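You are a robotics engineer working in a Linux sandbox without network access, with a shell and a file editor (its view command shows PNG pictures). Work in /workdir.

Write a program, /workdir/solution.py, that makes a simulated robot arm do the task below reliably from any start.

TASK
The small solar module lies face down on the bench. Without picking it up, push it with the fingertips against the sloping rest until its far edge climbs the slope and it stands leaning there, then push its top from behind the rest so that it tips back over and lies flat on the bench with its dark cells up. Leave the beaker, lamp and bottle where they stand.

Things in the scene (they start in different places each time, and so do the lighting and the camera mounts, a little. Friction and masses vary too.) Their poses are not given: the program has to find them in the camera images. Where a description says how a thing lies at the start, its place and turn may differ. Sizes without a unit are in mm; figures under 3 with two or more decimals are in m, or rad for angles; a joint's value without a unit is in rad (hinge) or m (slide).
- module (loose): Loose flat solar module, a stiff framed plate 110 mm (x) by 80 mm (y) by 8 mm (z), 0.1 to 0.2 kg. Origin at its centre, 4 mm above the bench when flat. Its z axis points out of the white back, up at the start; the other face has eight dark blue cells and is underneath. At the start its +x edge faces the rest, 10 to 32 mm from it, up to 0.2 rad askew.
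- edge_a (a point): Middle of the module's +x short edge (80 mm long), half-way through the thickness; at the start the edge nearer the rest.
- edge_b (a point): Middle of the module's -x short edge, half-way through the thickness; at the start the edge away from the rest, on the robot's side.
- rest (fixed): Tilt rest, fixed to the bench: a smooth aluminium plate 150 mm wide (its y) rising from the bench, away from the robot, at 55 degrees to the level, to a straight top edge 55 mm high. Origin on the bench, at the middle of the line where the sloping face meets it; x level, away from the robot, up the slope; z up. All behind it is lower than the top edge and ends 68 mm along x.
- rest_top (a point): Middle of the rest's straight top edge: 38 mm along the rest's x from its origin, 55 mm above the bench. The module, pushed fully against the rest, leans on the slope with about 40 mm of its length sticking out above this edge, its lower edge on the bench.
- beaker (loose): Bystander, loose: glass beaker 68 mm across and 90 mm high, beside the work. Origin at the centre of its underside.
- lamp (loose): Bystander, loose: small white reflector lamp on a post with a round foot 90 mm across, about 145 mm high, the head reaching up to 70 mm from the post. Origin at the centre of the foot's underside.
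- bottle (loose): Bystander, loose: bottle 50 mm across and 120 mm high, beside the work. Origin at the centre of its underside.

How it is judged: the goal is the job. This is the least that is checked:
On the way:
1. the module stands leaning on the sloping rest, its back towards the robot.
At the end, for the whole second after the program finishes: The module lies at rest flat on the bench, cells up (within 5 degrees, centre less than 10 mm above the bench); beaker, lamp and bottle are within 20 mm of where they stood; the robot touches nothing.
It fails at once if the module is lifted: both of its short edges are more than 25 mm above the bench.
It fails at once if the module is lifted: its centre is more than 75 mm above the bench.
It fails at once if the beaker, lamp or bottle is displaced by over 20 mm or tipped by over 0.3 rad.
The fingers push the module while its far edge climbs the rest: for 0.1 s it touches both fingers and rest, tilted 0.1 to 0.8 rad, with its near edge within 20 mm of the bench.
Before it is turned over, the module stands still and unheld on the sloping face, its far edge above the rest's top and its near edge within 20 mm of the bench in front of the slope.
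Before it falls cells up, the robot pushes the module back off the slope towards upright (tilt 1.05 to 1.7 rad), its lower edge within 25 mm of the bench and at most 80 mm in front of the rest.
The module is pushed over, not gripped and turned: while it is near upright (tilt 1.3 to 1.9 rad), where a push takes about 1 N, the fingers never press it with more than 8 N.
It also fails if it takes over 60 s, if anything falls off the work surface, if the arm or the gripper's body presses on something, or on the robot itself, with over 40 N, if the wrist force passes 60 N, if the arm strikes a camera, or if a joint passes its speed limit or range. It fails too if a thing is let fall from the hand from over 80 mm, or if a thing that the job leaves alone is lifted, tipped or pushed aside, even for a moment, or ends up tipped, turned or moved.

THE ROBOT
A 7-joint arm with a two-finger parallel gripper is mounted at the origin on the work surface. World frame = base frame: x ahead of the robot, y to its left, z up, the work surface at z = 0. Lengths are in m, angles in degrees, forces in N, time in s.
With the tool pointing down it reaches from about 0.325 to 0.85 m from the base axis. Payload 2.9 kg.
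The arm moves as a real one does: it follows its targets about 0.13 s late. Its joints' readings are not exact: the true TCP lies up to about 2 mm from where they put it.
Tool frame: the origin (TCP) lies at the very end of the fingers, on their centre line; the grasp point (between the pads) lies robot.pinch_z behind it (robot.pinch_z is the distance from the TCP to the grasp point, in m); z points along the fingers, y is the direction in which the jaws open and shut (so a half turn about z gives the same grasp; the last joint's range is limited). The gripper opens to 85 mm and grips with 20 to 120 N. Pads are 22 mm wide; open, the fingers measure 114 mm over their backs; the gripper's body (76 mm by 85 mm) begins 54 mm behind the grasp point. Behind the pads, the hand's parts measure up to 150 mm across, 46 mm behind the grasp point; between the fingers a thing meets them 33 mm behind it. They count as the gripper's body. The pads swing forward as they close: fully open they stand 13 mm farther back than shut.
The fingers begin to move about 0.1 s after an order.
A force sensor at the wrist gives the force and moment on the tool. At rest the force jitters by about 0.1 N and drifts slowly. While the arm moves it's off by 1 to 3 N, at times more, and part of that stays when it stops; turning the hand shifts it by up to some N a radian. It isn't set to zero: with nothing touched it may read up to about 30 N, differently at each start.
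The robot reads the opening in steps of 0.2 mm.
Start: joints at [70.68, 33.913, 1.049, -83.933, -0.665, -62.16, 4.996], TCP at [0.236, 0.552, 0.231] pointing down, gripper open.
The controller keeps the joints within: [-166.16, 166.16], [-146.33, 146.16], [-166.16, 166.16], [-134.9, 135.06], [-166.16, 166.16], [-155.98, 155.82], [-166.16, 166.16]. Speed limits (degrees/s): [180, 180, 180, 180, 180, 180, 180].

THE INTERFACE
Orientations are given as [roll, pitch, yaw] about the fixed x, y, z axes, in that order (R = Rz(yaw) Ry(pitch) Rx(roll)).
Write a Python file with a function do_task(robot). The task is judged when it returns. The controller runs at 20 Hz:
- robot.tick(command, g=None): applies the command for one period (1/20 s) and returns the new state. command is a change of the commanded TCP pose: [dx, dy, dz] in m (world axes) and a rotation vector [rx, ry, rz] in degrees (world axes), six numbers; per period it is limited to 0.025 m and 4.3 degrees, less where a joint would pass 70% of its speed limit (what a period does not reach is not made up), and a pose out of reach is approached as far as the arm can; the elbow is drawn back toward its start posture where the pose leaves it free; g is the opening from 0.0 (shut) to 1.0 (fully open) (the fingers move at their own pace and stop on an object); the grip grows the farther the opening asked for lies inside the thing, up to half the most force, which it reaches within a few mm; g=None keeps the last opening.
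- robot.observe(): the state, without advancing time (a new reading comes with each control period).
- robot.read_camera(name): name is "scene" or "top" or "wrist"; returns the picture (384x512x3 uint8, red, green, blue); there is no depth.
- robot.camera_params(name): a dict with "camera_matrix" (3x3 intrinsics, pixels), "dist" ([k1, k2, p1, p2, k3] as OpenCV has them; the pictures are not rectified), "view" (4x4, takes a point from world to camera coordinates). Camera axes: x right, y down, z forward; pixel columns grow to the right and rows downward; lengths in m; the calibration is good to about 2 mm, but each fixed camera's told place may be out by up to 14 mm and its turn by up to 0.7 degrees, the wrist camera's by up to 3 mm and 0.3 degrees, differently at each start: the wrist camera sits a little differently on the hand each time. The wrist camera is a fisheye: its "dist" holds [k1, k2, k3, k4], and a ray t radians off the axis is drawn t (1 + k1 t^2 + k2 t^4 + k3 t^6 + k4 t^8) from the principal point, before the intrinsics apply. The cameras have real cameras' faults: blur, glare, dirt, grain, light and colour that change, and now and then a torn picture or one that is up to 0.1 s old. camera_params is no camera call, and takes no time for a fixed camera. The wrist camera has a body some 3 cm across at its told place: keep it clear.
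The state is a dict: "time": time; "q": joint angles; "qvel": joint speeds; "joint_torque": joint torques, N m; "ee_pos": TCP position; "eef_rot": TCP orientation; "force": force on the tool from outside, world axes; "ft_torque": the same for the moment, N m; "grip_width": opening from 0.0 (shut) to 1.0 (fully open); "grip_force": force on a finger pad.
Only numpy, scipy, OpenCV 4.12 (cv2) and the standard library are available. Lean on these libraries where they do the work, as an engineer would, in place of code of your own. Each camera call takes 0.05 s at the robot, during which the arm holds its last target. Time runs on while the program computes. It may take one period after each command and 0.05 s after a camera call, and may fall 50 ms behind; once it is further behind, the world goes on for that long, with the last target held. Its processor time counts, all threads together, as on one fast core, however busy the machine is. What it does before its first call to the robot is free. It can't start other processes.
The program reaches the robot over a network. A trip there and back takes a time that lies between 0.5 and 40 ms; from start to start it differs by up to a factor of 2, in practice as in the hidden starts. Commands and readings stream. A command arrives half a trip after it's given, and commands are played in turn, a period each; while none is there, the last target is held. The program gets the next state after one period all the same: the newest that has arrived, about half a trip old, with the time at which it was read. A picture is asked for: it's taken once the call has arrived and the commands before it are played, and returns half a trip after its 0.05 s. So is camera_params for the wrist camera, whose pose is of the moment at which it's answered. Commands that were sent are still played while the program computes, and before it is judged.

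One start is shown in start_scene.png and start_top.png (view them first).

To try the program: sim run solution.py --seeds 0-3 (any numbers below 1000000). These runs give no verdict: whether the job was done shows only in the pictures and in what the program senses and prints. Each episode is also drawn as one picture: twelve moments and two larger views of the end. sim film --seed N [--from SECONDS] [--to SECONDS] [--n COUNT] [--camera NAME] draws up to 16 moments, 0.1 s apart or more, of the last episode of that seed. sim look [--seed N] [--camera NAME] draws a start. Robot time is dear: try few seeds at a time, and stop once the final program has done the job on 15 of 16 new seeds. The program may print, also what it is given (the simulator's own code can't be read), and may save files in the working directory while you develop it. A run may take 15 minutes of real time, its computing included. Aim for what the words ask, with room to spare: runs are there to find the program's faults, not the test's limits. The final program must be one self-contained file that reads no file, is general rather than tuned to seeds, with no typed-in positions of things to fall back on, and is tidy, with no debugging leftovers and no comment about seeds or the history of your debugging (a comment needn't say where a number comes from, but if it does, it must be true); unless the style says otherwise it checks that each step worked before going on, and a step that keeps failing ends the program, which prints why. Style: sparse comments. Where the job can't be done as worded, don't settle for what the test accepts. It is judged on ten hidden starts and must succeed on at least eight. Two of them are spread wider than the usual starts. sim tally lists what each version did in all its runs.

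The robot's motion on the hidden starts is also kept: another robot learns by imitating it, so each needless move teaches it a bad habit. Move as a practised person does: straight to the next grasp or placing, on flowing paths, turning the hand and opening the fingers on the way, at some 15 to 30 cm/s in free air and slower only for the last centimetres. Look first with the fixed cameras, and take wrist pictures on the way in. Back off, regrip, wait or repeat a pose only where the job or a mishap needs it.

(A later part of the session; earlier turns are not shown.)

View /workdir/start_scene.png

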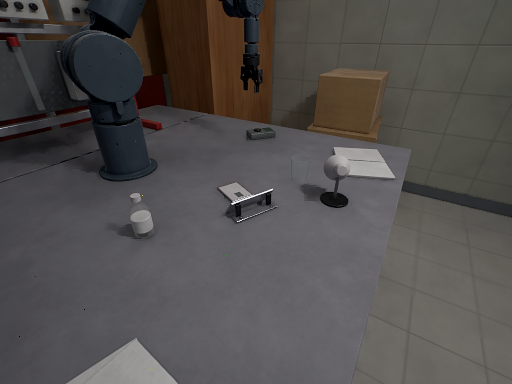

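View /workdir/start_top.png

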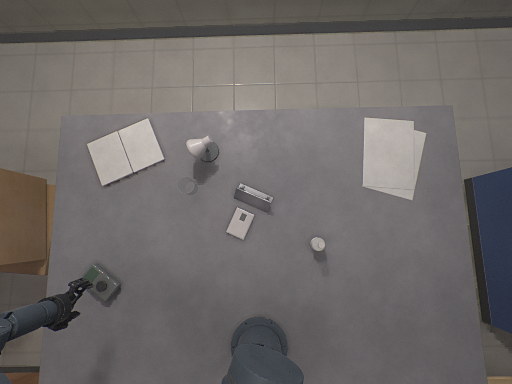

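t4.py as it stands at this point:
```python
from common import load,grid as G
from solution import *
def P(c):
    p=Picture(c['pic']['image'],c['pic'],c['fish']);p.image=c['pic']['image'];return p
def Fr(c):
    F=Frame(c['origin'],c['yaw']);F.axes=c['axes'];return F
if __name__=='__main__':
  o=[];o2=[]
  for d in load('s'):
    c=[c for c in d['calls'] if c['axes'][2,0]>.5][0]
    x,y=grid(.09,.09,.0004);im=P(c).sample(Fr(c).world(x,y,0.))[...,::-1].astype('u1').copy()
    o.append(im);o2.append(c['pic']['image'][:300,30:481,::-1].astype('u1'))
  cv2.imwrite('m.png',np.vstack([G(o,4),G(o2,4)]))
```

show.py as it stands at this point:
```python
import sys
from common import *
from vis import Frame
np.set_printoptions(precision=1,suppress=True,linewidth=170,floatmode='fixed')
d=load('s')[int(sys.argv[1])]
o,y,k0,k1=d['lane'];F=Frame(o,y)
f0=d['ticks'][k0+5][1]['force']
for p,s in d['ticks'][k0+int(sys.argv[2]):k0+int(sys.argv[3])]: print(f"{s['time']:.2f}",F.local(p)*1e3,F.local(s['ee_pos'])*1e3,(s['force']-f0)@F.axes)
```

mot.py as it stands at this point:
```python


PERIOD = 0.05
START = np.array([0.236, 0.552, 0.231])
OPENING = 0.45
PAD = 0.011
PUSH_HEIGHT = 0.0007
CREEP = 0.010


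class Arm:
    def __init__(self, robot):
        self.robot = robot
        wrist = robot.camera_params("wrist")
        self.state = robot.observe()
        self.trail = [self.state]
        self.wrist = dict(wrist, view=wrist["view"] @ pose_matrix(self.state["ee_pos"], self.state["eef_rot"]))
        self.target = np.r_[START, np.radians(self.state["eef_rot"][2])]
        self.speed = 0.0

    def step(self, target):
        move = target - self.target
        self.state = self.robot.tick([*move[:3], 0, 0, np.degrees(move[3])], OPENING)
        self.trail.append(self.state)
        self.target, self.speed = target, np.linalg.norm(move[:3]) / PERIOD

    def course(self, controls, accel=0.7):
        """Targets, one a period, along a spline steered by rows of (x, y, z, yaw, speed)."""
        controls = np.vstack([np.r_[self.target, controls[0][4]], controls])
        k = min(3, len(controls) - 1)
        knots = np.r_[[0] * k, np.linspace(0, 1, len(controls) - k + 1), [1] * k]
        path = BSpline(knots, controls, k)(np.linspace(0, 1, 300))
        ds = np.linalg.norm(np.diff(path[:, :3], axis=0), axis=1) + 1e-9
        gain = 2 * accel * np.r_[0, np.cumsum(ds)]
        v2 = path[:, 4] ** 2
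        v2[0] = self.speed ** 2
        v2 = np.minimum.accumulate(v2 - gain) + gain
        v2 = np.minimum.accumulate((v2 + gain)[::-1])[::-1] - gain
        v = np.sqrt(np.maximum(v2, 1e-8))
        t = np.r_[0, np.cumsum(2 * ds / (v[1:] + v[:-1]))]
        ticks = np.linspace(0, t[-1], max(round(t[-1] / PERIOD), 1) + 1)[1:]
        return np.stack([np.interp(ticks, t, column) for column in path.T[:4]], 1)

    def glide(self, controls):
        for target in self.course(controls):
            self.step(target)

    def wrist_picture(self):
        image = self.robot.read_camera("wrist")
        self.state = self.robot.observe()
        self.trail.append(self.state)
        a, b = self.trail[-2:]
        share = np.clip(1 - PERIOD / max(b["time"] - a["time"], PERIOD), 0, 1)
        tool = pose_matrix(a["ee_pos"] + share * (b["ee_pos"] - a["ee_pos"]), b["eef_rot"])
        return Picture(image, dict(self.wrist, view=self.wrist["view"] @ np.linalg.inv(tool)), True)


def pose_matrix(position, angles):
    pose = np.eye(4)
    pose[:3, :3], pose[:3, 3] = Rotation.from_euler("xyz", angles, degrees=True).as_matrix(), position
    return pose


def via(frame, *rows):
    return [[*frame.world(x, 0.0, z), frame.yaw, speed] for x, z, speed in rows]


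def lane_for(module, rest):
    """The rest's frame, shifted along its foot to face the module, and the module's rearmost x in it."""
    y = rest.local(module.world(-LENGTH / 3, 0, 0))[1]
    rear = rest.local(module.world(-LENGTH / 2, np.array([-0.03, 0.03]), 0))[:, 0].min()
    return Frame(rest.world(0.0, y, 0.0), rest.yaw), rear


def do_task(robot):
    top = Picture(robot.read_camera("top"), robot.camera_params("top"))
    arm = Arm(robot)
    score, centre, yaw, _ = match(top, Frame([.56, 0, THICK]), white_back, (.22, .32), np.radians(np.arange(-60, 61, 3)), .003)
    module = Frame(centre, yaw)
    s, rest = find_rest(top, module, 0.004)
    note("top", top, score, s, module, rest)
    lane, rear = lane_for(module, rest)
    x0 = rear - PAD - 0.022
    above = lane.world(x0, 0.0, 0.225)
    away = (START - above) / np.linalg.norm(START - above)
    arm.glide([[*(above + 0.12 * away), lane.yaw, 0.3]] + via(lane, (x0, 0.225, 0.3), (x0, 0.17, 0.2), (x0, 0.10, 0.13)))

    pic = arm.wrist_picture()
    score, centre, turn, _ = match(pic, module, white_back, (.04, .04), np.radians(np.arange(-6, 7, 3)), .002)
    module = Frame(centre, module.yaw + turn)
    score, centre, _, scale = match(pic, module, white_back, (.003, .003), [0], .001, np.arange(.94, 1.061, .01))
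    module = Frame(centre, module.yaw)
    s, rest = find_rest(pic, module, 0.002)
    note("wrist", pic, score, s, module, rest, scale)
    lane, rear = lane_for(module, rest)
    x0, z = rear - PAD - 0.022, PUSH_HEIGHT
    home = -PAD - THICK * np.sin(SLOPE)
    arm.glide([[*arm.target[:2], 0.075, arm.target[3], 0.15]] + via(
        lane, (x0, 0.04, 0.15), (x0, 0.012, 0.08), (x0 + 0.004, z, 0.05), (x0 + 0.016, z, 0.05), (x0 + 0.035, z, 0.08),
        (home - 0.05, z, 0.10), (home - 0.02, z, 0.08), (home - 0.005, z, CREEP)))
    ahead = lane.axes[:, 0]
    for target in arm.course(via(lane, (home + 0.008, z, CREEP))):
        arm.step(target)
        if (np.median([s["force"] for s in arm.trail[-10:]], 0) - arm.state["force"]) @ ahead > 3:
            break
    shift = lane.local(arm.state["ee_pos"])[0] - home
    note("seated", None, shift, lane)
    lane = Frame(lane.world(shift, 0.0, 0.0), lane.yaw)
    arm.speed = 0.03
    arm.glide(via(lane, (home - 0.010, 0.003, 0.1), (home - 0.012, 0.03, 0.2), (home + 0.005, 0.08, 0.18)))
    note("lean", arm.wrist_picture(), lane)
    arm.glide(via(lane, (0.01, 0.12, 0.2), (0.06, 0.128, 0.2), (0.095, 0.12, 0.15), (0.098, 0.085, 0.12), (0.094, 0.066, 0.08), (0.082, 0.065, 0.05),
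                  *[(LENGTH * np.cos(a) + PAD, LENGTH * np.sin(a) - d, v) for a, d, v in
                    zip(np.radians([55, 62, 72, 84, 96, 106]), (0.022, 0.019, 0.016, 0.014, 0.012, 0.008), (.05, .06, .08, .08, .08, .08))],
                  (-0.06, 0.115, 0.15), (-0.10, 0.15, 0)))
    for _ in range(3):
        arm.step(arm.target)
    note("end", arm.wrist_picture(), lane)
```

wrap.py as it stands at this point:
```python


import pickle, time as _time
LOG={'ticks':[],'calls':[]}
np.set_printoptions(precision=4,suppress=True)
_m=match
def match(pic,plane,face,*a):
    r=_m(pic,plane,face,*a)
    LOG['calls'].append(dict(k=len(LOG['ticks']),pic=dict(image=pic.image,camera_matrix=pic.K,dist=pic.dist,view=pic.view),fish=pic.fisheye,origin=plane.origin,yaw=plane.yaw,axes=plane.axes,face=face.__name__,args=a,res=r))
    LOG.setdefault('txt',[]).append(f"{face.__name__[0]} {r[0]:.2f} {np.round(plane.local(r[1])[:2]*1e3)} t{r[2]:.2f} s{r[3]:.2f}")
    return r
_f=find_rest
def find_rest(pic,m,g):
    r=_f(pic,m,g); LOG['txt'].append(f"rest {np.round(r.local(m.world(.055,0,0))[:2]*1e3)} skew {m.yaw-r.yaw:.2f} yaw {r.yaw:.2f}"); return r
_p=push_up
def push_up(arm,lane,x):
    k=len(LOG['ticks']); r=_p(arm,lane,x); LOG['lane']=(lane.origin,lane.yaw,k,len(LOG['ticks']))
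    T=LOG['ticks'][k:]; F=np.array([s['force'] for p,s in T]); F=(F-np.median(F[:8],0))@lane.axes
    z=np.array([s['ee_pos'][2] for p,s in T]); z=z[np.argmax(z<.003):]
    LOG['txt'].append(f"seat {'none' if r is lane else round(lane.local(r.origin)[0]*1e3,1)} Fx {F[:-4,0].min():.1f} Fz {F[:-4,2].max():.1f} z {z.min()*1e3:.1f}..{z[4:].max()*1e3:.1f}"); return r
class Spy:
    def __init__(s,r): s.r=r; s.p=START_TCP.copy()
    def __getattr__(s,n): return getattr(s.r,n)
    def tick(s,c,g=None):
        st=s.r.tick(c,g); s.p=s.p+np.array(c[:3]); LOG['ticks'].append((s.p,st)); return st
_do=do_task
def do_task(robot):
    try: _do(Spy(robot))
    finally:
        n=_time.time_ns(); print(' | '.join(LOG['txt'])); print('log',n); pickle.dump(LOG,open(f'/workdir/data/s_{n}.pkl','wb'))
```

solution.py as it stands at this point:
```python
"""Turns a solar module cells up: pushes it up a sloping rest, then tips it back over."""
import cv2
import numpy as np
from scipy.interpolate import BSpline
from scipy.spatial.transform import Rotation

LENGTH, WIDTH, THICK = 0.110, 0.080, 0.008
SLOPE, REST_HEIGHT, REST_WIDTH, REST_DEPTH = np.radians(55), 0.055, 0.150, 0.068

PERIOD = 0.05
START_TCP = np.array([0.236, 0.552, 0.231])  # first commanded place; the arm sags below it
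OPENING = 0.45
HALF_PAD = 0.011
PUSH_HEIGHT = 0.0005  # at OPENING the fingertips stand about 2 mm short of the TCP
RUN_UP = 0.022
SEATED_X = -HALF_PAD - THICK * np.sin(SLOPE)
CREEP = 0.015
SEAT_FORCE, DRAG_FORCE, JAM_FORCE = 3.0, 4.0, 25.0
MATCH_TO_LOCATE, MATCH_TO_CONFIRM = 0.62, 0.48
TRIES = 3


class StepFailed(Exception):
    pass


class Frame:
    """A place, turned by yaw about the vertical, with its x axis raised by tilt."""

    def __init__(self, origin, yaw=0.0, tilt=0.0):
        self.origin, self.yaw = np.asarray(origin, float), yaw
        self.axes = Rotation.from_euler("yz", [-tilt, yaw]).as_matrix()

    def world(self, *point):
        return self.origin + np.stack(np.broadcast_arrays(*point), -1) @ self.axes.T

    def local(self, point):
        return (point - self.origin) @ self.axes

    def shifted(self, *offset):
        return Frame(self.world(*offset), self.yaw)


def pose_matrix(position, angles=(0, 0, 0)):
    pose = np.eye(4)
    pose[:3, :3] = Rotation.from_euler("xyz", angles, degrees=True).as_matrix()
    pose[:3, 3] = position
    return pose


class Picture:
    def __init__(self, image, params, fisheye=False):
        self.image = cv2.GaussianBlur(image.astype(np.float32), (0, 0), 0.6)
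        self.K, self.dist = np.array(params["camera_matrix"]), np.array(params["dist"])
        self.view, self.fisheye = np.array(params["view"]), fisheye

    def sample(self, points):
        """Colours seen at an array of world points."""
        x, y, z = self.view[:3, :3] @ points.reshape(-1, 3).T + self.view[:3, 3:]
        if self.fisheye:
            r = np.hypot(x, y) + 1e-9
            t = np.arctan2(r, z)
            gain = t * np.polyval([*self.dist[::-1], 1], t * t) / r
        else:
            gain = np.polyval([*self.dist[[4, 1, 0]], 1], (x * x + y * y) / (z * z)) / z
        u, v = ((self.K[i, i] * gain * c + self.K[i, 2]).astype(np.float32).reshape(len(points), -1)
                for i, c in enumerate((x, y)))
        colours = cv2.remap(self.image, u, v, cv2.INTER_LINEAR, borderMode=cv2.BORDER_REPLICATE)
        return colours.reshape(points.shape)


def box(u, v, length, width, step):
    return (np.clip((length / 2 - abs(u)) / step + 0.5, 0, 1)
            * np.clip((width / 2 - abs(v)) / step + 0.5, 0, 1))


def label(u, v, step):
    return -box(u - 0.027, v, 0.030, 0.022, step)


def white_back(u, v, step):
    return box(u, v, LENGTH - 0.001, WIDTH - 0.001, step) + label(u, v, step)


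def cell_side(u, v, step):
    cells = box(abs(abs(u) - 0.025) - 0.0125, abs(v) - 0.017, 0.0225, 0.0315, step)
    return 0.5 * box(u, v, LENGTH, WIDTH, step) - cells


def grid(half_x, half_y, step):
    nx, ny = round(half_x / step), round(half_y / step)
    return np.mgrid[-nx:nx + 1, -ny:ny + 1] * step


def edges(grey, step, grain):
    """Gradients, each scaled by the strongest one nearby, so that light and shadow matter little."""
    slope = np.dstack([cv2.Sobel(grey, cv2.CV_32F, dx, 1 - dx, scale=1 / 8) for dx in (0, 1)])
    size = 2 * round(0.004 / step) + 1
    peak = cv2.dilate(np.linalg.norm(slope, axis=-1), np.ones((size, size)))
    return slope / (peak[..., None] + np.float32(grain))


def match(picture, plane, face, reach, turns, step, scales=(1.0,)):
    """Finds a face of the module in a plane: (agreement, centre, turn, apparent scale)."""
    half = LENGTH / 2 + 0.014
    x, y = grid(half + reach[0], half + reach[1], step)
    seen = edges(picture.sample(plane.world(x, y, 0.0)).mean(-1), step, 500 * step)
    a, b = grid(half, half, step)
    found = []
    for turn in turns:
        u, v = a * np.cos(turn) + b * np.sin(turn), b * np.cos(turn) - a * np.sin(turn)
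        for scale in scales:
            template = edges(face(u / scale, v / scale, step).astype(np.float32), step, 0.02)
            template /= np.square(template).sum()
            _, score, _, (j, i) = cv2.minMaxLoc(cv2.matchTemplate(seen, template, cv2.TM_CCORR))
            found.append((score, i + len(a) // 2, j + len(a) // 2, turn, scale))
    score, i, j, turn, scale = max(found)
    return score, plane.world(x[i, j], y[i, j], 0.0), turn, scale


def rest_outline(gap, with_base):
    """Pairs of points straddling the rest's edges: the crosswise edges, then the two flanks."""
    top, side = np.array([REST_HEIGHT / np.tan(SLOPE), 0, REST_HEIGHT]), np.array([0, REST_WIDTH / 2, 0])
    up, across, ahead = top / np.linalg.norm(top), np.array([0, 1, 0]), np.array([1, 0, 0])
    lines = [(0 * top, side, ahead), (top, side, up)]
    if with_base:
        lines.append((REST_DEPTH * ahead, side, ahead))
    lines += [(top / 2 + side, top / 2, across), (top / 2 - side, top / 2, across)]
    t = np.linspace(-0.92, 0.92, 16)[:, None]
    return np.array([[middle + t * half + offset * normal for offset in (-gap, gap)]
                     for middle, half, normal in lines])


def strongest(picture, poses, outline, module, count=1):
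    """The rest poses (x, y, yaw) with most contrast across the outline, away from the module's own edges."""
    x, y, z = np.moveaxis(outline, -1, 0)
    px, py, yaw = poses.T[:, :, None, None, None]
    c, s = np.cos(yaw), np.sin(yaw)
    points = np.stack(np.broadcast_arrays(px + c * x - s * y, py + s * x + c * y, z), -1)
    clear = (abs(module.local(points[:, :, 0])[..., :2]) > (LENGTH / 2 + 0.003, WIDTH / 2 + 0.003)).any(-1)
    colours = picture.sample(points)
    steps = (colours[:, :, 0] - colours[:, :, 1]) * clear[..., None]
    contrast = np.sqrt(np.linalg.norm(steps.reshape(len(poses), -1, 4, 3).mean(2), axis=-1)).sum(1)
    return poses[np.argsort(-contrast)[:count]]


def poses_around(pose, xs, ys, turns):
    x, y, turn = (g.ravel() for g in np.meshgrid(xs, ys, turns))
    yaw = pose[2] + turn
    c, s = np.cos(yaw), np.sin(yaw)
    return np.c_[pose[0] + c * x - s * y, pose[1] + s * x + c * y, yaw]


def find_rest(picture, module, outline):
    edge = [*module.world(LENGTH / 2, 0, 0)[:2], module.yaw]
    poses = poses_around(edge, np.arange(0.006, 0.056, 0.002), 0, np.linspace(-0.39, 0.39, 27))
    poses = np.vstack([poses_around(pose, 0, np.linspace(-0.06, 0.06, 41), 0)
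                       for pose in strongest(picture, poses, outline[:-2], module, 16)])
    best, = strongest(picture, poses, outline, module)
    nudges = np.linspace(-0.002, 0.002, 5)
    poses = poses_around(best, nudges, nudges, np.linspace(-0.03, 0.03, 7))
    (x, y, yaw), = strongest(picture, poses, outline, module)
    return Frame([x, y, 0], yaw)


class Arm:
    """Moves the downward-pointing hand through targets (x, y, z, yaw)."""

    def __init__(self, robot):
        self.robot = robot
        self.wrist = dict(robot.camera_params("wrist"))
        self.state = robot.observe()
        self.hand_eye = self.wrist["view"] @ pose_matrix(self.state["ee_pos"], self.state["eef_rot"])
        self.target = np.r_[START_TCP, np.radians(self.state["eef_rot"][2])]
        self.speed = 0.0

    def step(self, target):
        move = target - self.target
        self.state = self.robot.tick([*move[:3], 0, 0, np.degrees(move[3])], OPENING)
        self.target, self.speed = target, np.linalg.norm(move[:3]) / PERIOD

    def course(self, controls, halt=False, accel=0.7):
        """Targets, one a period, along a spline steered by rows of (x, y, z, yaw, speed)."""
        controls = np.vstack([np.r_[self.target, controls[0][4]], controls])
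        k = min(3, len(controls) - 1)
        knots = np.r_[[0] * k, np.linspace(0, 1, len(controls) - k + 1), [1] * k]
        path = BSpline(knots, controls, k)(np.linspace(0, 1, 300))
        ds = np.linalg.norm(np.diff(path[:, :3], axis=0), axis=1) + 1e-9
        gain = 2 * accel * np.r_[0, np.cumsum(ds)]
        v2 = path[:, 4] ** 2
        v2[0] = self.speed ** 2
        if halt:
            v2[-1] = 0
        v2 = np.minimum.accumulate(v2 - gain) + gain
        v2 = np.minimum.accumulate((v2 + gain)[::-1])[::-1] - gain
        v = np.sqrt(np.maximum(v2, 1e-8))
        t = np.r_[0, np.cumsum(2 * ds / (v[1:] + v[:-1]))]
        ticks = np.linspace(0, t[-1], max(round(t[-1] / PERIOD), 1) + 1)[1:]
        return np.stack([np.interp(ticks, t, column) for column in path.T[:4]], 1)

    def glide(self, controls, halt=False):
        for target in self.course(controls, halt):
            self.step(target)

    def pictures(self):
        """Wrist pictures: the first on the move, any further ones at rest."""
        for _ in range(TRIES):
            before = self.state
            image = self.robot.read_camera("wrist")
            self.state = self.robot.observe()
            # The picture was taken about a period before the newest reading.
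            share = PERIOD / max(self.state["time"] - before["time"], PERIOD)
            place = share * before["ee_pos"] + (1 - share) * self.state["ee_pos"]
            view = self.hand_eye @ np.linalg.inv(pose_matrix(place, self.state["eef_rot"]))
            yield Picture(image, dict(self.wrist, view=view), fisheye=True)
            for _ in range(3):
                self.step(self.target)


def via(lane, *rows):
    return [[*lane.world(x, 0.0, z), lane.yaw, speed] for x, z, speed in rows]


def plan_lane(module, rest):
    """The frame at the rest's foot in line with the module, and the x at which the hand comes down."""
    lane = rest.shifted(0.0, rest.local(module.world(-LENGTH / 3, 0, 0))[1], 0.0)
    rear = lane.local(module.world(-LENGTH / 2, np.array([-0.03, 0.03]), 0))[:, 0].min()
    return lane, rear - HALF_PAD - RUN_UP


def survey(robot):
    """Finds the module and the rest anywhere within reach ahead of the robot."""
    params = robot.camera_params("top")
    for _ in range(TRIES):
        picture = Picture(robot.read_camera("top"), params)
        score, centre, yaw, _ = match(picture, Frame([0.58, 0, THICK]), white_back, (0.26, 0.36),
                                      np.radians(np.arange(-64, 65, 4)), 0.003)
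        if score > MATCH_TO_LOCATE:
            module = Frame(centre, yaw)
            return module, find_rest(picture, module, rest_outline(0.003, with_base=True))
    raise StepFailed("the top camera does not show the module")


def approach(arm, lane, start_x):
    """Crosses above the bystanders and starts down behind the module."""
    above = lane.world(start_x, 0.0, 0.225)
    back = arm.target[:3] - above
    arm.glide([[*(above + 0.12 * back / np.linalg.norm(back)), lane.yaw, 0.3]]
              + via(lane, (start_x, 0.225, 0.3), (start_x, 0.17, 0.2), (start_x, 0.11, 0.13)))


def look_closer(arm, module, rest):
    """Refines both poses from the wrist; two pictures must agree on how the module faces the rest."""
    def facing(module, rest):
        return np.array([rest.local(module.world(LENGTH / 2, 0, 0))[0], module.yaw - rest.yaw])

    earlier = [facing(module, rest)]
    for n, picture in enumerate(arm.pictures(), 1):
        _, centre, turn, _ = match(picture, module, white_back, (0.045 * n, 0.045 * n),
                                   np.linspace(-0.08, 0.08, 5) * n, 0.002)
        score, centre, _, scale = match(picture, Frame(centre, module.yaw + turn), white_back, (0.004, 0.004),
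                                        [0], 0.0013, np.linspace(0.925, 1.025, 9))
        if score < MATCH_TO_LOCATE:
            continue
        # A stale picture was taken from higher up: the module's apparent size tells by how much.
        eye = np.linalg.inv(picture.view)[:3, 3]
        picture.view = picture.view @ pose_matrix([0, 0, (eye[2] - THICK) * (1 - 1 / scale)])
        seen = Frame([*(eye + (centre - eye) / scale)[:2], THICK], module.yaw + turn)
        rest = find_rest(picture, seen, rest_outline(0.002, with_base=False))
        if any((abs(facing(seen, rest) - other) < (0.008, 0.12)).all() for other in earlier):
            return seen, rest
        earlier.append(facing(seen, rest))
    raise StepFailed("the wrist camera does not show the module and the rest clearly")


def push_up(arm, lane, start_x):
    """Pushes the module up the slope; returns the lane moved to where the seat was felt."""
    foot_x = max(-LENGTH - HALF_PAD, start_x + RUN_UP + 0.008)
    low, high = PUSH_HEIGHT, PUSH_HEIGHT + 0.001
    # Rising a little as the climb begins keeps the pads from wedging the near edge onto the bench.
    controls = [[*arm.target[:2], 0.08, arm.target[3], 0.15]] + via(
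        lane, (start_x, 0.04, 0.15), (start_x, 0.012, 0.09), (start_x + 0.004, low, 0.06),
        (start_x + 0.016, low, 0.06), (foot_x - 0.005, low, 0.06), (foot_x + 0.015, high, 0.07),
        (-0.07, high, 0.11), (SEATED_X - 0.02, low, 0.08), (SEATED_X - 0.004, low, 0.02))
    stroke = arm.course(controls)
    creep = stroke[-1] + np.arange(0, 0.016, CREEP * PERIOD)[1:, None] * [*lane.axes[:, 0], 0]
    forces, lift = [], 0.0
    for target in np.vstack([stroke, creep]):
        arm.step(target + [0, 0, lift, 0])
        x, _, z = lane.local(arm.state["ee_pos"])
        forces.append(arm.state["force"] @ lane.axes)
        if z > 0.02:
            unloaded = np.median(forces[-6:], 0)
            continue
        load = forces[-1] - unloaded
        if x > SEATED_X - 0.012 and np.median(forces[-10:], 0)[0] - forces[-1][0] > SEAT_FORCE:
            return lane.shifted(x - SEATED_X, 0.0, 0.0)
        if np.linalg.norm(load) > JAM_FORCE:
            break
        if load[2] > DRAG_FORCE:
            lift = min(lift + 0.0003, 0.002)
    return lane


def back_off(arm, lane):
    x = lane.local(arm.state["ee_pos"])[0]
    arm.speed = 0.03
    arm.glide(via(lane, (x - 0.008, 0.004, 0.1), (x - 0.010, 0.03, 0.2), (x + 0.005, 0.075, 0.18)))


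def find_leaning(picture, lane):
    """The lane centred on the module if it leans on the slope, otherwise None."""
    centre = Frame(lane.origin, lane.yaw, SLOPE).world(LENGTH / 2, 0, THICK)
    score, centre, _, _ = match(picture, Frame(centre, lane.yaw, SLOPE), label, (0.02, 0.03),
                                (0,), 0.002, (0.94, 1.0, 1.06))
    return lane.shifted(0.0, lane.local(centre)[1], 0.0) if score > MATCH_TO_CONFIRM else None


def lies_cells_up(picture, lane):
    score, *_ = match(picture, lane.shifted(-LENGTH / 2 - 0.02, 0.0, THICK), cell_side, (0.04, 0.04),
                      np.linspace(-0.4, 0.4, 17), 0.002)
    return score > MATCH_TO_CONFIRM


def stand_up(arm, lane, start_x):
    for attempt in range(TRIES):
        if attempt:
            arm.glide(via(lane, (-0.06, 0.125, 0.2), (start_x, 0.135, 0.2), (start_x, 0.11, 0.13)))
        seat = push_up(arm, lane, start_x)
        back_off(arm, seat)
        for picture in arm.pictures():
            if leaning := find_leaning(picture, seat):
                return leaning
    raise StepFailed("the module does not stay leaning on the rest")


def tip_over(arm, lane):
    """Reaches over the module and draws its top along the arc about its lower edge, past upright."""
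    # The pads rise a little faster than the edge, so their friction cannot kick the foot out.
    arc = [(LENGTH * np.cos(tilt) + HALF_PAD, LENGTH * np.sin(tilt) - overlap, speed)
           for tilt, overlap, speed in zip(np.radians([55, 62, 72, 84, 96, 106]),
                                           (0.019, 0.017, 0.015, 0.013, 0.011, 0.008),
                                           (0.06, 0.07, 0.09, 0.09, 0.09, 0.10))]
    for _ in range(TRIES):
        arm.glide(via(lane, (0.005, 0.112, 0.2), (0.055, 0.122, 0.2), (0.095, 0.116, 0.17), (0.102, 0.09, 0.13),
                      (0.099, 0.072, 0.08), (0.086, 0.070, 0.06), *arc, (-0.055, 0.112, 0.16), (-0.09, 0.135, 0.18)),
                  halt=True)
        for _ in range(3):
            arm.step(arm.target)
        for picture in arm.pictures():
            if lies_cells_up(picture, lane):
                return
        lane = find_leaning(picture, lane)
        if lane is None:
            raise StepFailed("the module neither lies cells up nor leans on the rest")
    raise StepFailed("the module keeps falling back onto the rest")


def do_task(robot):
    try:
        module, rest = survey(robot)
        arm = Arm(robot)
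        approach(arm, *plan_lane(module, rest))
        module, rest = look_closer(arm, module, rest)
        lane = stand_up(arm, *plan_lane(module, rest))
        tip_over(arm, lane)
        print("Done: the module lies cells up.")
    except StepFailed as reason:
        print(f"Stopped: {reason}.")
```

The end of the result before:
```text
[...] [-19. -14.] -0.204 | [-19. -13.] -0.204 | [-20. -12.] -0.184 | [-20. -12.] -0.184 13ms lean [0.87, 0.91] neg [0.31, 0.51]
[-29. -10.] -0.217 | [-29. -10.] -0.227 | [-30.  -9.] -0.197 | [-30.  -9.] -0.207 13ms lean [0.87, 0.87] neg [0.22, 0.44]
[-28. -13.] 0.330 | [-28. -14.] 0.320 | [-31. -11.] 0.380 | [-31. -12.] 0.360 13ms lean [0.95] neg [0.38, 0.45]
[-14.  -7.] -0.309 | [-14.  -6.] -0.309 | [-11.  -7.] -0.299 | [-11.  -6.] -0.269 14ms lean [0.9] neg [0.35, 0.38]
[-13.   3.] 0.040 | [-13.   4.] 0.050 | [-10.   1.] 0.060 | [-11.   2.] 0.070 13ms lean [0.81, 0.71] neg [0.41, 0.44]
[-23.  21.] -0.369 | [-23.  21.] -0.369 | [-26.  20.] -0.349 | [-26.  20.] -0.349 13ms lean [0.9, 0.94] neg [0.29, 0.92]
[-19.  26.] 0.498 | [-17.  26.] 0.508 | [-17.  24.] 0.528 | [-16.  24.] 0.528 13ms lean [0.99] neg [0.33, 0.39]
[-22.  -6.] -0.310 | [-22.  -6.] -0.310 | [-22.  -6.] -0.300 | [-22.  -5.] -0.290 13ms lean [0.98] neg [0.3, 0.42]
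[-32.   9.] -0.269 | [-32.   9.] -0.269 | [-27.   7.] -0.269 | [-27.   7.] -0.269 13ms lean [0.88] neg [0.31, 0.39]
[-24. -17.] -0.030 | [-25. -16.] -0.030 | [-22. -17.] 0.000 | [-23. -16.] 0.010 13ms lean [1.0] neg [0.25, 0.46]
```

```bash
cd /workdir; python3 - <<'E'
s=open('solution.py').read()
s=s.replace("MATCH_TO_LOCATE, MATCH_TO_CONFIRM = 0.62, 0.48","MIN_MATCH = 0.62").replace("MATCH_TO_LOCATE","MIN_MATCH").replace("MATCH_TO_CONFIRM","MIN_MATCH")
s=s.replace('''SEAT_FORCE:
            return lane.shifted(x - SEATED_X, 0.0, 0.0)
        if np.linalg.norm(load) > JAM_FORCE:
            break
''','''SEAT_FORCE:
            break
        if np.linalg.norm(load) > JAM_FORCE:
            return lane
''').replace('''0.0003, 0.002)
    return lane
''','''0.0003, 0.002)
    return lane.shifted(x - SEATED_X, 0.0, 0.0)
''')
open('solution.py','w').write(s)
E
cat solution.py wrap.py > dev.py; (sim run dev.py --seeds 6-7; sim run dev.py --seeds 13-18) | grep -v -e printed -e '  log' -e drawn
```

```text
seed 6: ran (11.64 s, 0.18 s of it while the program computed)
  peaks (forces smoothed over 0.04 s; joint_speed as a share of its limit): {'wrist_N': 9.7, 'joint_speed': 0.23}
    Done: the module lies cells up.
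    w 0.96 [-48.  27.] t0.00 s1.00 | rest [-13.   3.] skew -0.04 yaw 0.04 | w 0.99 [0. 4.] t0.00 s1.00 | w 0.96 [0. 0.] t0.00 s1.00 | rest [-10.   1.] skew -0.05 yaw 0.05 | seat 3.1 Fx -4.6 Fz 1.2 z -0.1..1.6 | l 0.87 [-4.  2.] t0.00 s1.06 | c 0.89 [ 6. -2.] t0.00 s1.00
seed 7: ran (11.48 s, 0.17 s of it while the program computed)
  peaks (forces smoothed over 0.04 s; joint_speed as a share of its limit): {'wrist_N': 10.49, 'joint_speed': 0.21}
    Done: the module lies cells up.
    w 0.94 [-36. 117.] t-0.21 s1.00 | rest [-23.  21.] skew 0.16 yaw -0.37 | w 0.92 [-4.  6.] t-0.04 s1.00 | w 0.92 [ 1. -1.] t0.00 s0.99 | rest [-24.  20.] skew 0.10 yaw -0.35 | seat 2.6 Fx -4.4 Fz 2.0 z -0.6..1.6 | l 0.87 [-4. -4.] t0.00 s1.06 | c 0.95 [8. 2.] t0.00 s1.00
2 run
seed 13: ran (11.77 s, 0.21 s of it while the program computed)
  peaks (forces smoothed over 0.04 s; joint_speed as a share of its limit): {'wrist_N': 10.14, 'joint_speed': 0.25}
    Done: the module lies cells up.
    w 0.95 [ 24. 120.] t-0.28 s1.00 | rest [-31.   8.] skew -0.18 yaw -0.10 | w 0.90 [-12. -18.] t0.00 s1.00 | w 0.94 [0. 0.] t0.00 s0.99 | rest [-30.   5.] skew -0.18 yaw -0.10 | seat 1.9 Fx -7.9 Fz 2.4 z -0.8..1.5 | l 0.94 [-4.  4.] t0.00 s1.06 | c 0.87 [10. -2.] t0.00 s1.00
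seed 14: ran (11.57 s, 0.22 s of it while the program computed)
  peaks (forces smoothed over 0.04 s; joint_speed as a share of its limit): {'wrist_N': 15.33, 'joint_speed': 0.24}
    Done: the module lies cells up.
    w 0.90 [-51.  21.] t0.00 s1.00 | rest [-15.   5.] skew 0.09 yaw -0.09 | w 0.81 [ -4. -10.] t0.00 s1.00 | w 0.91 [ 0. -1.] t0.00 s0.95 | rest [-20.   9.] skew 0.09 yaw -0.09 | seat -1.1 Fx -13.7 Fz 9.6 z -0.1..2.5 | l 0.87 [-6. -0.] t0.00 s1.06 | c 0.75 [10.  0.] t0.00 s1.00
seed 15: ran (11.37 s, 0.13 s of it while the program computed)
  peaks (forces smoothed over 0.04 s; joint_speed as a share of its limit): {'wrist_N': 11.86, 'joint_speed': 0.24}
    Done: the module lies cells up.
    w 1.03 [-78. 108.] t-0.49 s1.00 | rest [-19. -16.] skew -0.06 yaw -0.43 | w 0.93 [0. 0.] t0.00 s1.00 | w 0.95 [-1. -1.] t0.00 s1.00 | rest [-18. -17.] skew -0.06 yaw -0.43 | seat 3.4 Fx -10.1 Fz 5.7 z -0.2..2.2 | l 0.88 [0. 0.] t0.00 s0.94 | c 0.97 [10. -0.] t0.00 s1.00
seed 16: ran (12.08 s, 0.17 s of it while the program computed)
  peaks (forces smoothed over 0.04 s; joint_speed as a share of its limit): {'wrist_N': 10.41, 'joint_speed': 0.27}
    Done: the module lies cells up.
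    w 0.87 [-87. -99.] t-0.21 s1.00 | rest [-18. -13.] skew 0.12 yaw -0.33 | w 0.90 [ 4. 16.] t0.04 s1.00 | w 0.96 [ 1. -1.] t0.00 s0.99 | rest [-18. -10.] skew 0.15 yaw -0.32 | seat 3.4 Fx -5.0 Fz 1.3 z 0.1..1.6 | l 0.99 [-6. -2.] t0.00 s1.06 | c 0.93 [8. 0.] t0.00 s1.00
seed 17: ran (11.77 s, 0.15 s of it while the program computed)
  peaks (forces smoothed over 0.04 s; joint_speed as a share of its limit): {'wrist_N': 11.15, 'joint_speed': 0.25}
    Done: the module lies cells up.
    w 0.93 [-75.  15.] t0.35 s1.00 | rest [-25.  -1.] skew 0.02 yaw 0.33 | w 0.93 [ 10. -14.] t0.04 s1.00 | w 0.91 [-1. -0.] t0.00 s0.99 | rest [-28.  -2.] skew 0.05 yaw 0.34 | seat -0.0 Fx -4.8 Fz 1.3 z 0.5..1.7 | l 0.99 [2. 4.] t0.00 s1.00 | c 0.92 [12. -0.] t0.00 s1.00
seed 18: ran (10.9 s, 0.12 s of it while the program computed)
  peaks (forces smoothed over 0.04 s; joint_speed as a share of its limit): {'wrist_N': 20.74, 'joint_speed': 0.23}
    Done: the module lies cells up.
    w 0.89 [-78.  69.] t-0.14 s1.00 | rest [-12.   0.] skew 0.00 yaw -0.14 | w 0.90 [-6. -6.] t0.04 s1.00 | w 0.88 [3. 0.] t0.00 s0.95 | rest [-17.  11.] skew 0.04 yaw -0.14 | seat -6.4 Fx -18.4 Fz 12.1 z 0.2..2.5 | l 0.86 [-8.  2.] t0.00 s1.06 | c 0.88 [ 8. -2.] t0.00 s1.00
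6 run
```

```bash
cd /workdir; python3 - <<'E'
from t4 import *
D=load('s');o=[]
for i,d in enumerate(D):
    if any('seat -6.4' in t or 'seat -1.1' in t for t in d['txt']):
        print(i)
        for c in (d['calls'][1],d['calls'][3],d['calls'][-1]): o.append(c['pic']['image'][...,::-1].astype('u1'))
        import os; os.system(f'python3 show.py {i} 20 75')
cv2.imwrite('m.png',G(o,3))
E
```

View /workdir/m.png

```text
4.00 [-149.9   -0.0    0.5] [-164.8   -1.5    0.6] [-1.6 -0.5 -0.1]
4.05 [-146.9   -0.0    0.5] [-159.5   -0.9   -0.1] [ 0.1 -0.5  0.1]
4.10 [-143.9   -0.0    0.5] [-152.8   -0.7    0.1] [-0.0 -0.1  0.1]
4.15 [-141.0    0.0    0.5] [-146.5   -0.5    0.6] [ 0.6 -0.7  0.6]
4.20 [-138.0    0.0    0.5] [-143.4   -0.3    1.0] [-1.1 -0.2  0.2]
4.25 [-135.0    0.0    0.5] [-141.7   -0.1    1.1] [-1.3 -0.1  0.1]
4.30 [-132.0    0.0    0.6] [-139.3   -0.1    1.1] [-1.0 -0.2 -0.1]
4.35 [-129.0   -0.0    0.6] [-136.3   -0.1    1.1] [-0.6  0.1 -0.3]
4.40 [-125.9   -0.0    0.7] [-133.4   -0.2    1.0] [-1.2  0.2  0.4]
4.45 [-122.8    0.0    0.8] [-130.6   -0.1    1.0] [-1.5  0.3  1.3]
4.50 [-119.7    0.0    0.9] [-127.8   -0.2    0.9] [-1.8  0.2  2.0]
4.55 [-116.5    0.0    1.0] [-124.8   -0.2    0.9] [-1.5  0.1  1.3]
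4.60 [-113.2   -0.0    1.1] [-123.1   -0.3    0.8] [-7.4  0.7  5.1]
4.65 [-109.8   -0.0    1.5] [-122.6   -0.4    0.7] [-13.6   1.1  10.3]
4.70 [-106.3    0.0    1.9] [-120.5   -0.7    0.7] [-12.1  -0.2   8.0]
4.75 [-102.6   -0.0    2.2] [-115.2   -0.8    0.9] [-3.9 -0.7  0.8]
4.80 [-98.7   0.0   2.3] [-109.6   -0.5    1.4] [-2.5  0.1 -0.7]
4.85 [-94.7  -0.0   2.3] [-105.3   -0.4    1.9] [-2.4 -0.5 -0.6]
4.90 [-90.5  -0.0   2.3] [-101.4   -0.2    2.2] [-2.5 -0.3 -0.7]
4.95 [-86.1   0.0   2.3] [-97.5  -0.3   2.4] [-2.3 -0.4 -1.2]
5.00 [-81.6   0.0   2.3] [-93.2  -0.3   2.4] [-2.3 -0.6 -1.0]
5.05 [-77.0  -0.0   2.3] [-88.7  -0.3   2.5] [-1.3 -0.7 -0.9]
5.10 [-72.3  -0.0   2.2] [-84.4  -0.3   2.5] [-1.4 -0.6 -0.1]
5.15 [-67.5   0.0   2.1] [-79.8  -0.3   2.4] [-1.5 -0.5 -0.1]
5.20 [-62.8  -0.0   2.1] [-75.0  -0.3   2.3] [-1.9 -0.7 -0.0]
5.25 [-58.1  -0.0   2.0] [-70.2  -0.3   2.3] [-1.1 -0.5  0.9]
5.30 [-53.6   0.0   1.9] [-65.5  -0.4   2.2] [-1.8 -0.6  0.1]
5.35 [-49.2  -0.0   1.8] [-60.8  -0.3   2.1] [-1.5 -0.7  1.0]
5.40 [-45.1   0.0   1.7] [-56.4  -0.4   1.9] [-2.0 -0.8  1.0]
5.45 [-41.3  -0.0   1.6] [-52.1  -0.4   1.8] [-2.4 -1.0  1.3]
5.50 [-37.9   0.0   1.5] [-47.9  -0.4   1.7] [-2.3 -0.5  1.1]
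5.55 [-34.7   0.0   1.5] [-43.9  -0.4   1.6] [-1.2 -0.7  0.6]
5.60 [-31.9   0.0   1.5] [-40.3  -0.4   1.5] [-1.3 -0.6  0.3]
5.65 [-29.5   0.0   1.4] [-37.0  -0.4   1.4] [-1.7 -0.4  0.3]
5.70 [-27.4   0.0   1.4] [-34.0  -0.3   1.4] [-1.8 -0.6  0.8]
5.75 [-25.5   0.0   1.4] [-31.4  -0.4   1.4] [-1.7 -0.3  0.9]
5.80 [-24.0  -0.0   1.4] [-29.1  -0.3   1.4] [-1.8 -0.6  0.7]
5.85 [-22.7   0.0   1.4] [-27.1  -0.3   1.5] [-1.9 -0.6  0.5]
5.90 [-21.6   0.0   1.4] [-25.4  -0.3   1.5] [-1.8 -0.4  0.2]
5.95 [-20.8  -0.0   1.4] [-23.9  -0.3   1.5] [-2.0 -0.6  0.6]
6.00 [-20.1  -0.0   1.4] [-22.7  -0.3   1.6] [-2.0 -0.7  0.4]
6.05 [-19.3   0.0   1.4] [-21.7  -0.3   1.6] [-1.7 -0.8  0.4]
6.10 [-18.6   0.0   1.4] [-20.9  -0.3   1.6] [-1.7 -0.3  0.3]
6.15 [-17.8   0.0   1.4] [-20.1  -0.3   1.7] [-1.9 -0.5  0.4]
6.20 [-17.1   0.0   1.4] [-19.3  -0.3   1.7] [-1.7 -0.2  0.3]
6.25 [-16.3  -0.0   1.4] [-18.7  -0.3   1.7] [-2.9 -0.4  0.9]
6.30 [-15.6  -0.0   1.4] [-18.7  -0.3   1.6] [-5.4 -0.1  3.2]
6.35 [-17.8   0.0   2.3] [-18.6  -0.3   1.6] [-7.5  0.4  5.6]
6.40 [-20.7   0.0   5.2] [-18.6  -0.3   1.5] [-8.1  0.9  7.7]
6.45 [-23.0  -0.0  10.3] [-18.6  -0.3   1.6] [-8.2  0.1  6.6]
6.50 [-24.2   0.0  16.7] [-18.7  -0.3   1.6] [-5.8 -0.8  5.7]
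6.55 [-24.4   0.0  23.9] [-19.2  -0.4   2.6] [ 0.9 -0.3 -0.9]
6.60 [-23.9   0.0  31.8] [-21.3  -0.8   6.5] [-0.3 -0.7 -0.8]
6.65 [-22.8  -0.0  40.1] [-23.5  -0.9  13.4] [ 0.1 -0.2 -0.4]
6.70 [-21.1  -0.0  48.7] [-23.9  -0.8  22.3] [-0.6  0.0  0.2]
3.71 [-145.0    0.0    0.5] [-160.0   -3.0    1.0] [-2.5 -0.6 -1.4]
3.76 [-142.0    0.0    0.5] [-155.0   -2.2    0.2] [-1.5 -0.2 -1.0]
3.81 [-139.0   -0.0    0.5] [-148.5   -1.2    0.3] [-1.0 -0.5 -0.9]
3.86 [-136.0    0.0    0.5] [-142.2   -0.4    0.7] [ 0.3  0.4 -0.3]
3.91 [-132.9    0.0    0.5] [-138.9   -0.1    1.1] [-0.7  0.6 -0.7]
3.96 [-129.9    0.0    0.6] [-137.0   -0.0    1.2] [-1.7  0.2 -1.1]
4.01 [-126.8   -0.0    0.6] [-134.6   -0.1    1.2] [-1.4  0.0 -0.7]
4.06 [-123.7   -0.0    0.7] [-131.7   -0.1    1.2] [-2.0  0.4 -0.3]
4.11 [-120.6    0.0    0.8] [-129.0   -0.3    1.1] [-2.5  0.6  1.1]
4.16 [-117.4    0.0    0.9] [-128.4   -0.6    0.9] [-11.0   2.4   7.6]
4.21 [-114.1   -0.0    1.4] [-128.0   -0.8    0.6] [-15.6   1.9  10.1]
4.26 [-110.7   -0.0    1.8] [-126.6   -1.1    0.5] [-18.6   1.4  12.2]
4.31 [-107.2    0.0    2.2] [-122.5   -1.3    0.6] [-10.2  -0.8   3.5]
4.36 [-103.5   -0.0    2.2] [-115.1   -0.7    1.2] [-1.9  0.2 -1.7]
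4.41 [-99.6  -0.0   2.3] [-110.1   -0.4    1.9] [-2.8  0.0 -1.4]
4.46 [-95.6  -0.0   2.3] [-106.3   -0.2    2.2] [-2.4  0.0 -1.5]
4.51 [-91.4  -0.0   2.3] [-102.9   -0.2    2.4] [-2.7  0.2 -1.3]
4.56 [-87.0   0.0   2.3] [-98.9  -0.3   2.5] [-2.5  0.1 -1.8]
4.61 [-82.5   0.0   2.3] [-94.7  -0.3   2.5] [-2.1  0.4 -1.5]
4.66 [-77.8   0.0   2.3] [-90.3  -0.3   2.5] [-1.3  0.0 -1.4]
4.71 [-73.0   0.0   2.2] [-86.1  -0.4   2.5] [-3.2 -0.1 -0.3]
4.76 [-68.2   0.0   2.2] [-81.6  -0.4   2.4] [-2.9 -0.6 -0.7]
4.81 [-63.4   0.0   2.1] [-76.7  -0.4   2.3] [-2.2 -0.4 -0.3]
4.86 [-58.7   0.0   2.0] [-71.6  -0.3   2.3] [-1.8  0.2 -0.2]
4.91 [-54.1   0.0   1.9] [-66.8  -0.3   2.3] [-1.5  0.2  0.1]
4.96 [-49.7  -0.0   1.8] [-62.2  -0.4   2.1] [-2.0 -0.1 -0.2]
5.01 [-45.6   0.0   1.7] [-57.7  -0.4   2.0] [-2.2  0.1 -0.0]
5.06 [-41.7   0.0   1.6] [-53.2  -0.4   1.8] [-2.3 -0.3 -0.6]
5.11 [-38.1  -0.0   1.5] [-48.9  -0.4   1.7] [-2.4 -0.3 -0.4]
5.16 [-34.9   0.0   1.5] [-44.9  -0.4   1.6] [-2.4 -0.1 -0.4]
5.21 [-32.1   0.0   1.5] [-41.2  -0.4   1.5] [-1.8 -0.4 -0.6]
5.26 [-29.6   0.0   1.4] [-37.8  -0.4   1.5] [-2.3 -0.1 -0.7]
5.31 [-27.4  -0.0   1.4] [-34.7  -0.4   1.4] [-2.0  0.0 -0.4]
5.36 [-25.6   0.0   1.4] [-31.9  -0.4   1.4] [-2.2 -0.1 -0.4]
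5.41 [-24.0   0.0   1.4] [-29.5  -0.4   1.5] [-2.3  0.2 -0.5]
5.46 [-22.7  -0.0   1.4] [-27.4  -0.4   1.5] [-2.5  0.1 -0.9]
5.51 [-21.6   0.0   1.4] [-25.6  -0.4   1.5] [-2.1 -0.0 -0.6]
5.56 [-20.8   0.0   1.4] [-24.1  -0.3   1.6] [-2.0  0.0 -0.5]
5.61 [-20.1  -0.0   1.4] [-23.9  -0.4   1.4] [-6.4  1.1  3.3]
5.66 [-22.3   0.0   2.2] [-23.9  -0.4   1.4] [-8.8  0.9  5.4]
5.71 [-25.4   0.0   5.0] [-23.9  -0.4   1.4] [-9.8  1.6  7.4]
5.76 [-27.9  -0.0  10.1] [-23.9  -0.4   1.4] [-9.5  0.2  6.4]
5.81 [-29.2   0.0  16.4] [-23.9  -0.4   1.4] [-8.5  0.1  6.4]
5.86 [-29.6   0.0  23.6] [-24.1  -0.6   2.1] [-0.5  0.4 -1.9]
5.91 [-29.1  -0.0  31.5] [-25.4  -1.2   5.6] [-0.5  0.6 -2.1]
5.96 [-28.0   0.0  39.9] [-27.8  -1.6  11.8] [-0.8  0.0 -1.0]
6.01 [-26.4  -0.0  48.6] [-29.0  -0.9  20.1] [-1.2 -0.0 -1.3]
6.06 [-24.2  -0.0  57.4] [-28.3   0.4  30.1] [-0.3  1.2 -0.8]
6.11 [-21.7   0.0  66.3] [-28.2   0.3  40.0] [0.0 1.0 0.2]
6.16 [-18.9   0.0  75.0] [-29.2  -0.9  48.8] [-2.1 -0.4 -0.5]
6.28 [-14.3   0.5  83.7] [-24.0   0.5  68.7] [-0.8  0.9  1.0]
6.33 [-8.8  0.9 92.1] [-21.1   1.4  74.1] [-0.7  0.2  0.4]
6.38 [-2.2  1.3 99.7] [-19.7   1.4  78.3] [-1.4 -0.4 -2.1]
6.42 [  5.4   1.6 106.3] [-17.1   1.9  84.3] [-2.3  0.1 -0.8]
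6.47 [ 14.0   1.8 111.4] [-11.6   1.7  92.0] [-1.6  0.9 -0.2]
15
18
```

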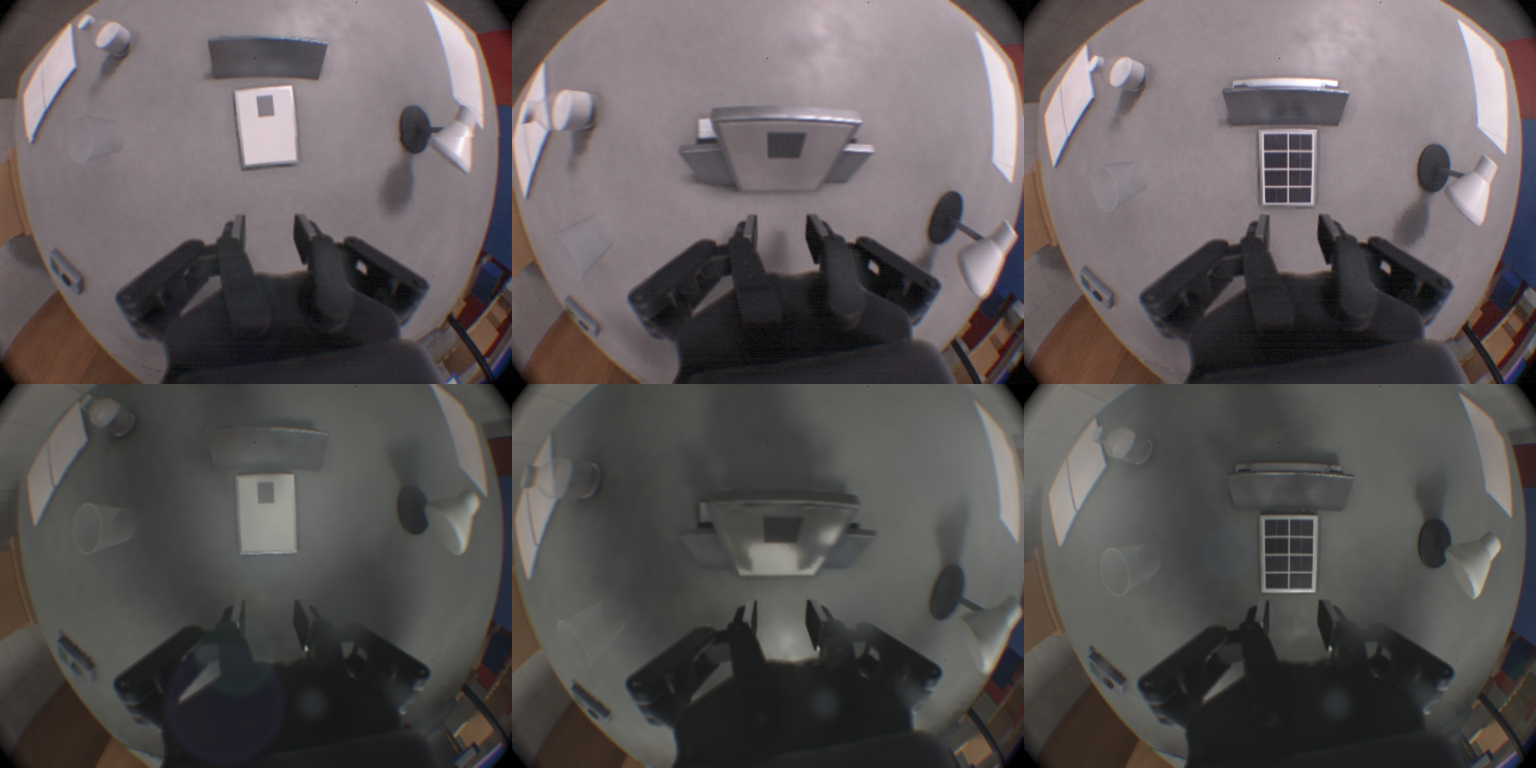

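```bash
cd /workdir; python3 - <<'E'
s=open('solution.py').read()
a=s.index("        _, centre, turn, _ = match(picture, module"); b=s.index("        rest = find_rest(picture, seen")
s=s[:a]+'''        score, centre, turn = match(picture, module, white_back, (0.045 * n, 0.045 * n),
                                    np.linspace(-0.08, 0.08, 5) * n, 0.002, (0.96, 1.0))
        if score < MIN_MATCH:
            continue
        seen = Frame(centre, module.yaw + turn)
'''+s[b:]
s=s.replace("(agreement, centre, turn, apparent scale)","(agreement, centre, turn)").replace("len(a) // 2, turn, scale))","len(a) // 2, turn))").replace("score, i, j, turn, scale = max","score, i, j, turn = max").replace("0.0), turn, scale\n","0.0), turn\n")
s=s.replace("score, centre, yaw, _ = match(picture, Frame([0.58, 0, THICK]), white_back, (0.26, 0.36),\n                                      np","score, centre, yaw = match(picture, Frame([0.58, 0, THICK]), white_back, (0.26, 0.36),\n                                   np")
s=s.replace("score, centre, _, _ = match(picture, Frame(centre, lane.yaw, SLOPE), label, (0.02, 0.03),\n                                (0,)","score, centre, _ = match(picture, Frame(centre, lane.yaw, SLOPE), label, (0.02, 0.03),\n                             (0,)")
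s=s.replace("def pose_matrix(position, angles=(0, 0, 0))","def pose_matrix(position, angles)")
s=s.replace("3.0, 4.0, 25.0","3.0, 4.0, 35.0")
a=s.index("    foot_x = max("); b=s.index("    for target in np.vstack")
s=s[:a]+'''    low, climb_x = PUSH_HEIGHT, -LENGTH - HALF_PAD
    stroke = arm.course([[*arm.target[:2], 0.08, arm.target[3], 0.15]] + via(
        lane, (start_x, 0.04, 0.15), (start_x, 0.012, 0.09), (start_x + 0.004, low, 0.06),
        (start_x + 0.016, low, 0.06), (climb_x, low, 0.06), (climb_x + 0.02, low, 0.06),
        (-0.07, low, 0.11), (SEATED_X - 0.02, low, 0.08), (SEATED_X - 0.004, low, 0.02)))
    # Rising a little as the climb begins keeps the pads from wedging the near edge onto the bench.
    stroke[:, 2] += np.interp(lane.local(stroke[:, :3])[:, 0],
                              [climb_x - 0.014, climb_x + 0.014, SEATED_X - 0.02], [0, 0.0022, 0])
    creep = stroke[-1] + np.arange(0, 0.016, CREEP * PERIOD)[1:, None] * [*lane.axes[:, 0], 0]
    forces, lift = [], 0.0
'''+s[b:]
s=s.replace('''        if load[2] > DRAG_FORCE:
            lift = min(lift + 0.0003, 0.002)
''','''        lift = np.clip(lift + (0.0003 if load[2] > DRAG_FORCE else -0.00003), 0, 0.0015)
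''')
open('solution.py','w').write(s)
E
sed -i 's/ s{r\[3\]:.2f}//' wrap.py
cat solution.py wrap.py > dev.py; (sim run dev.py --seeds 14;sim run dev.py --seeds 18-22) | grep -v -e printed -e '  log' -e drawn
```

```text
seed 14: ran (11.87 s, 0.17 s of it while the program computed)
  peaks (forces smoothed over 0.04 s; joint_speed as a share of its limit): {'wrist_N': 9.98, 'joint_speed': 0.24}
    Done: the module lies cells up.
    w 0.90 [-51.  21.] t0.00 | rest [-15.   5.] skew 0.09 yaw -0.09 | w 0.99 [ -4. -10.] t0.00 | rest [-16.   6.] skew 0.10 yaw -0.10 | seat 3.9 Fx -7.8 Fz 1.3 z 0.0..2.6 | l 0.96 [-6. -2.] t0.00 | c 0.77 [ 8. -2.] t0.00
1 run
seed 18: ran (11.4 s, 0.12 s of it while the program computed)
  peaks (forces smoothed over 0.04 s; joint_speed as a share of its limit): {'wrist_N': 10.99, 'joint_speed': 0.23}
    Done: the module lies cells up.
    w 0.89 [-78.  69.] t-0.14 | rest [-12.   0.] skew 0.00 yaw -0.14 | w 0.90 [-6. -6.] t0.04 | rest [-12.   4.] skew 0.04 yaw -0.14 | seat 1.8 Fx -11.2 Fz 4.0 z 0.2..2.9 | l 0.88 [-6. -0.] t0.00 | c 0.96 [8. 0.] t0.00
seed 19: ran (11.27 s, 0.12 s of it while the program computed)
  peaks (forces smoothed over 0.04 s; joint_speed as a share of its limit): {'wrist_N': 9.36, 'joint_speed': 0.23}
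    Done: the module lies cells up.
    w 0.93 [-132.  186.] t-0.07 | rest [-23.   6.] skew 0.01 yaw -0.08 | w 0.92 [-12. -10.] t0.00 | rest [-24.   7.] skew 0.01 yaw -0.08 | seat 3.5 Fx -5.3 Fz 1.5 z 0.4..2.9 | l 0.99 [-2.  0.] t0.00 | c 0.94 [10. -0.] t0.00
seed 20: ran (12.28 s, 0.15 s of it while the program computed)
  peaks (forces smoothed over 0.04 s; joint_speed as a share of its limit): {'wrist_N': 8.38, 'joint_speed': 0.26}
    Done: the module lies cells up.
    w 1.03 [ -78. -108.] t0.49 | rest [-28.  -3.] skew 0.21 yaw 0.28 | w 0.95 [ 4. 12.] t0.00 | rest [-27.  -6.] skew 0.24 yaw 0.25 | seat 0.4 Fx -4.1 Fz 1.2 z 0.1..2.8 | l 0.81 [-0.  2.] t0.00 | c 0.82 [10. -2.] t0.05
seed 21: ran (11.55 s, 0.13 s of it while the program computed)
  peaks (forces smoothed over 0.04 s; joint_speed as a share of its limit): {'wrist_N': 12.85, 'joint_speed': 0.25}
    Done: the module lies cells up.
    w 1.04 [48. 96.] t-0.42 | rest [-18.  11.] skew -0.14 yaw -0.28 | w 0.95 [-10. -18.] t0.00 | rest [-17.   9.] skew -0.16 yaw -0.26 | seat 0.9 Fx -4.2 Fz 2.8 z -1.1..2.9 | l 0.85 [2. 2.] t0.00 | c 0.87 [12.  0.] t0.00
seed 22: ran (12.17 s, 0.18 s of it while the program computed)
  peaks (forces smoothed over 0.04 s; joint_speed as a share of its limit): {'wrist_N': 9.86, 'joint_speed': 0.25}
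    Done: the module lies cells up.
    w 0.98 [-66. -12.] t0.21 | rest [-20.  26.] skew 0.12 yaw 0.09 | w 0.95 [2. 4.] t0.04 | rest [-20.  27.] skew 0.14 yaw 0.11 | seat 5.2 Fx -3.8 Fz 1.3 z 0.2..2.7 | l 0.86 [-6. -2.] t0.00 | c 0.92 [6. 2.] t0.00
5 run
```

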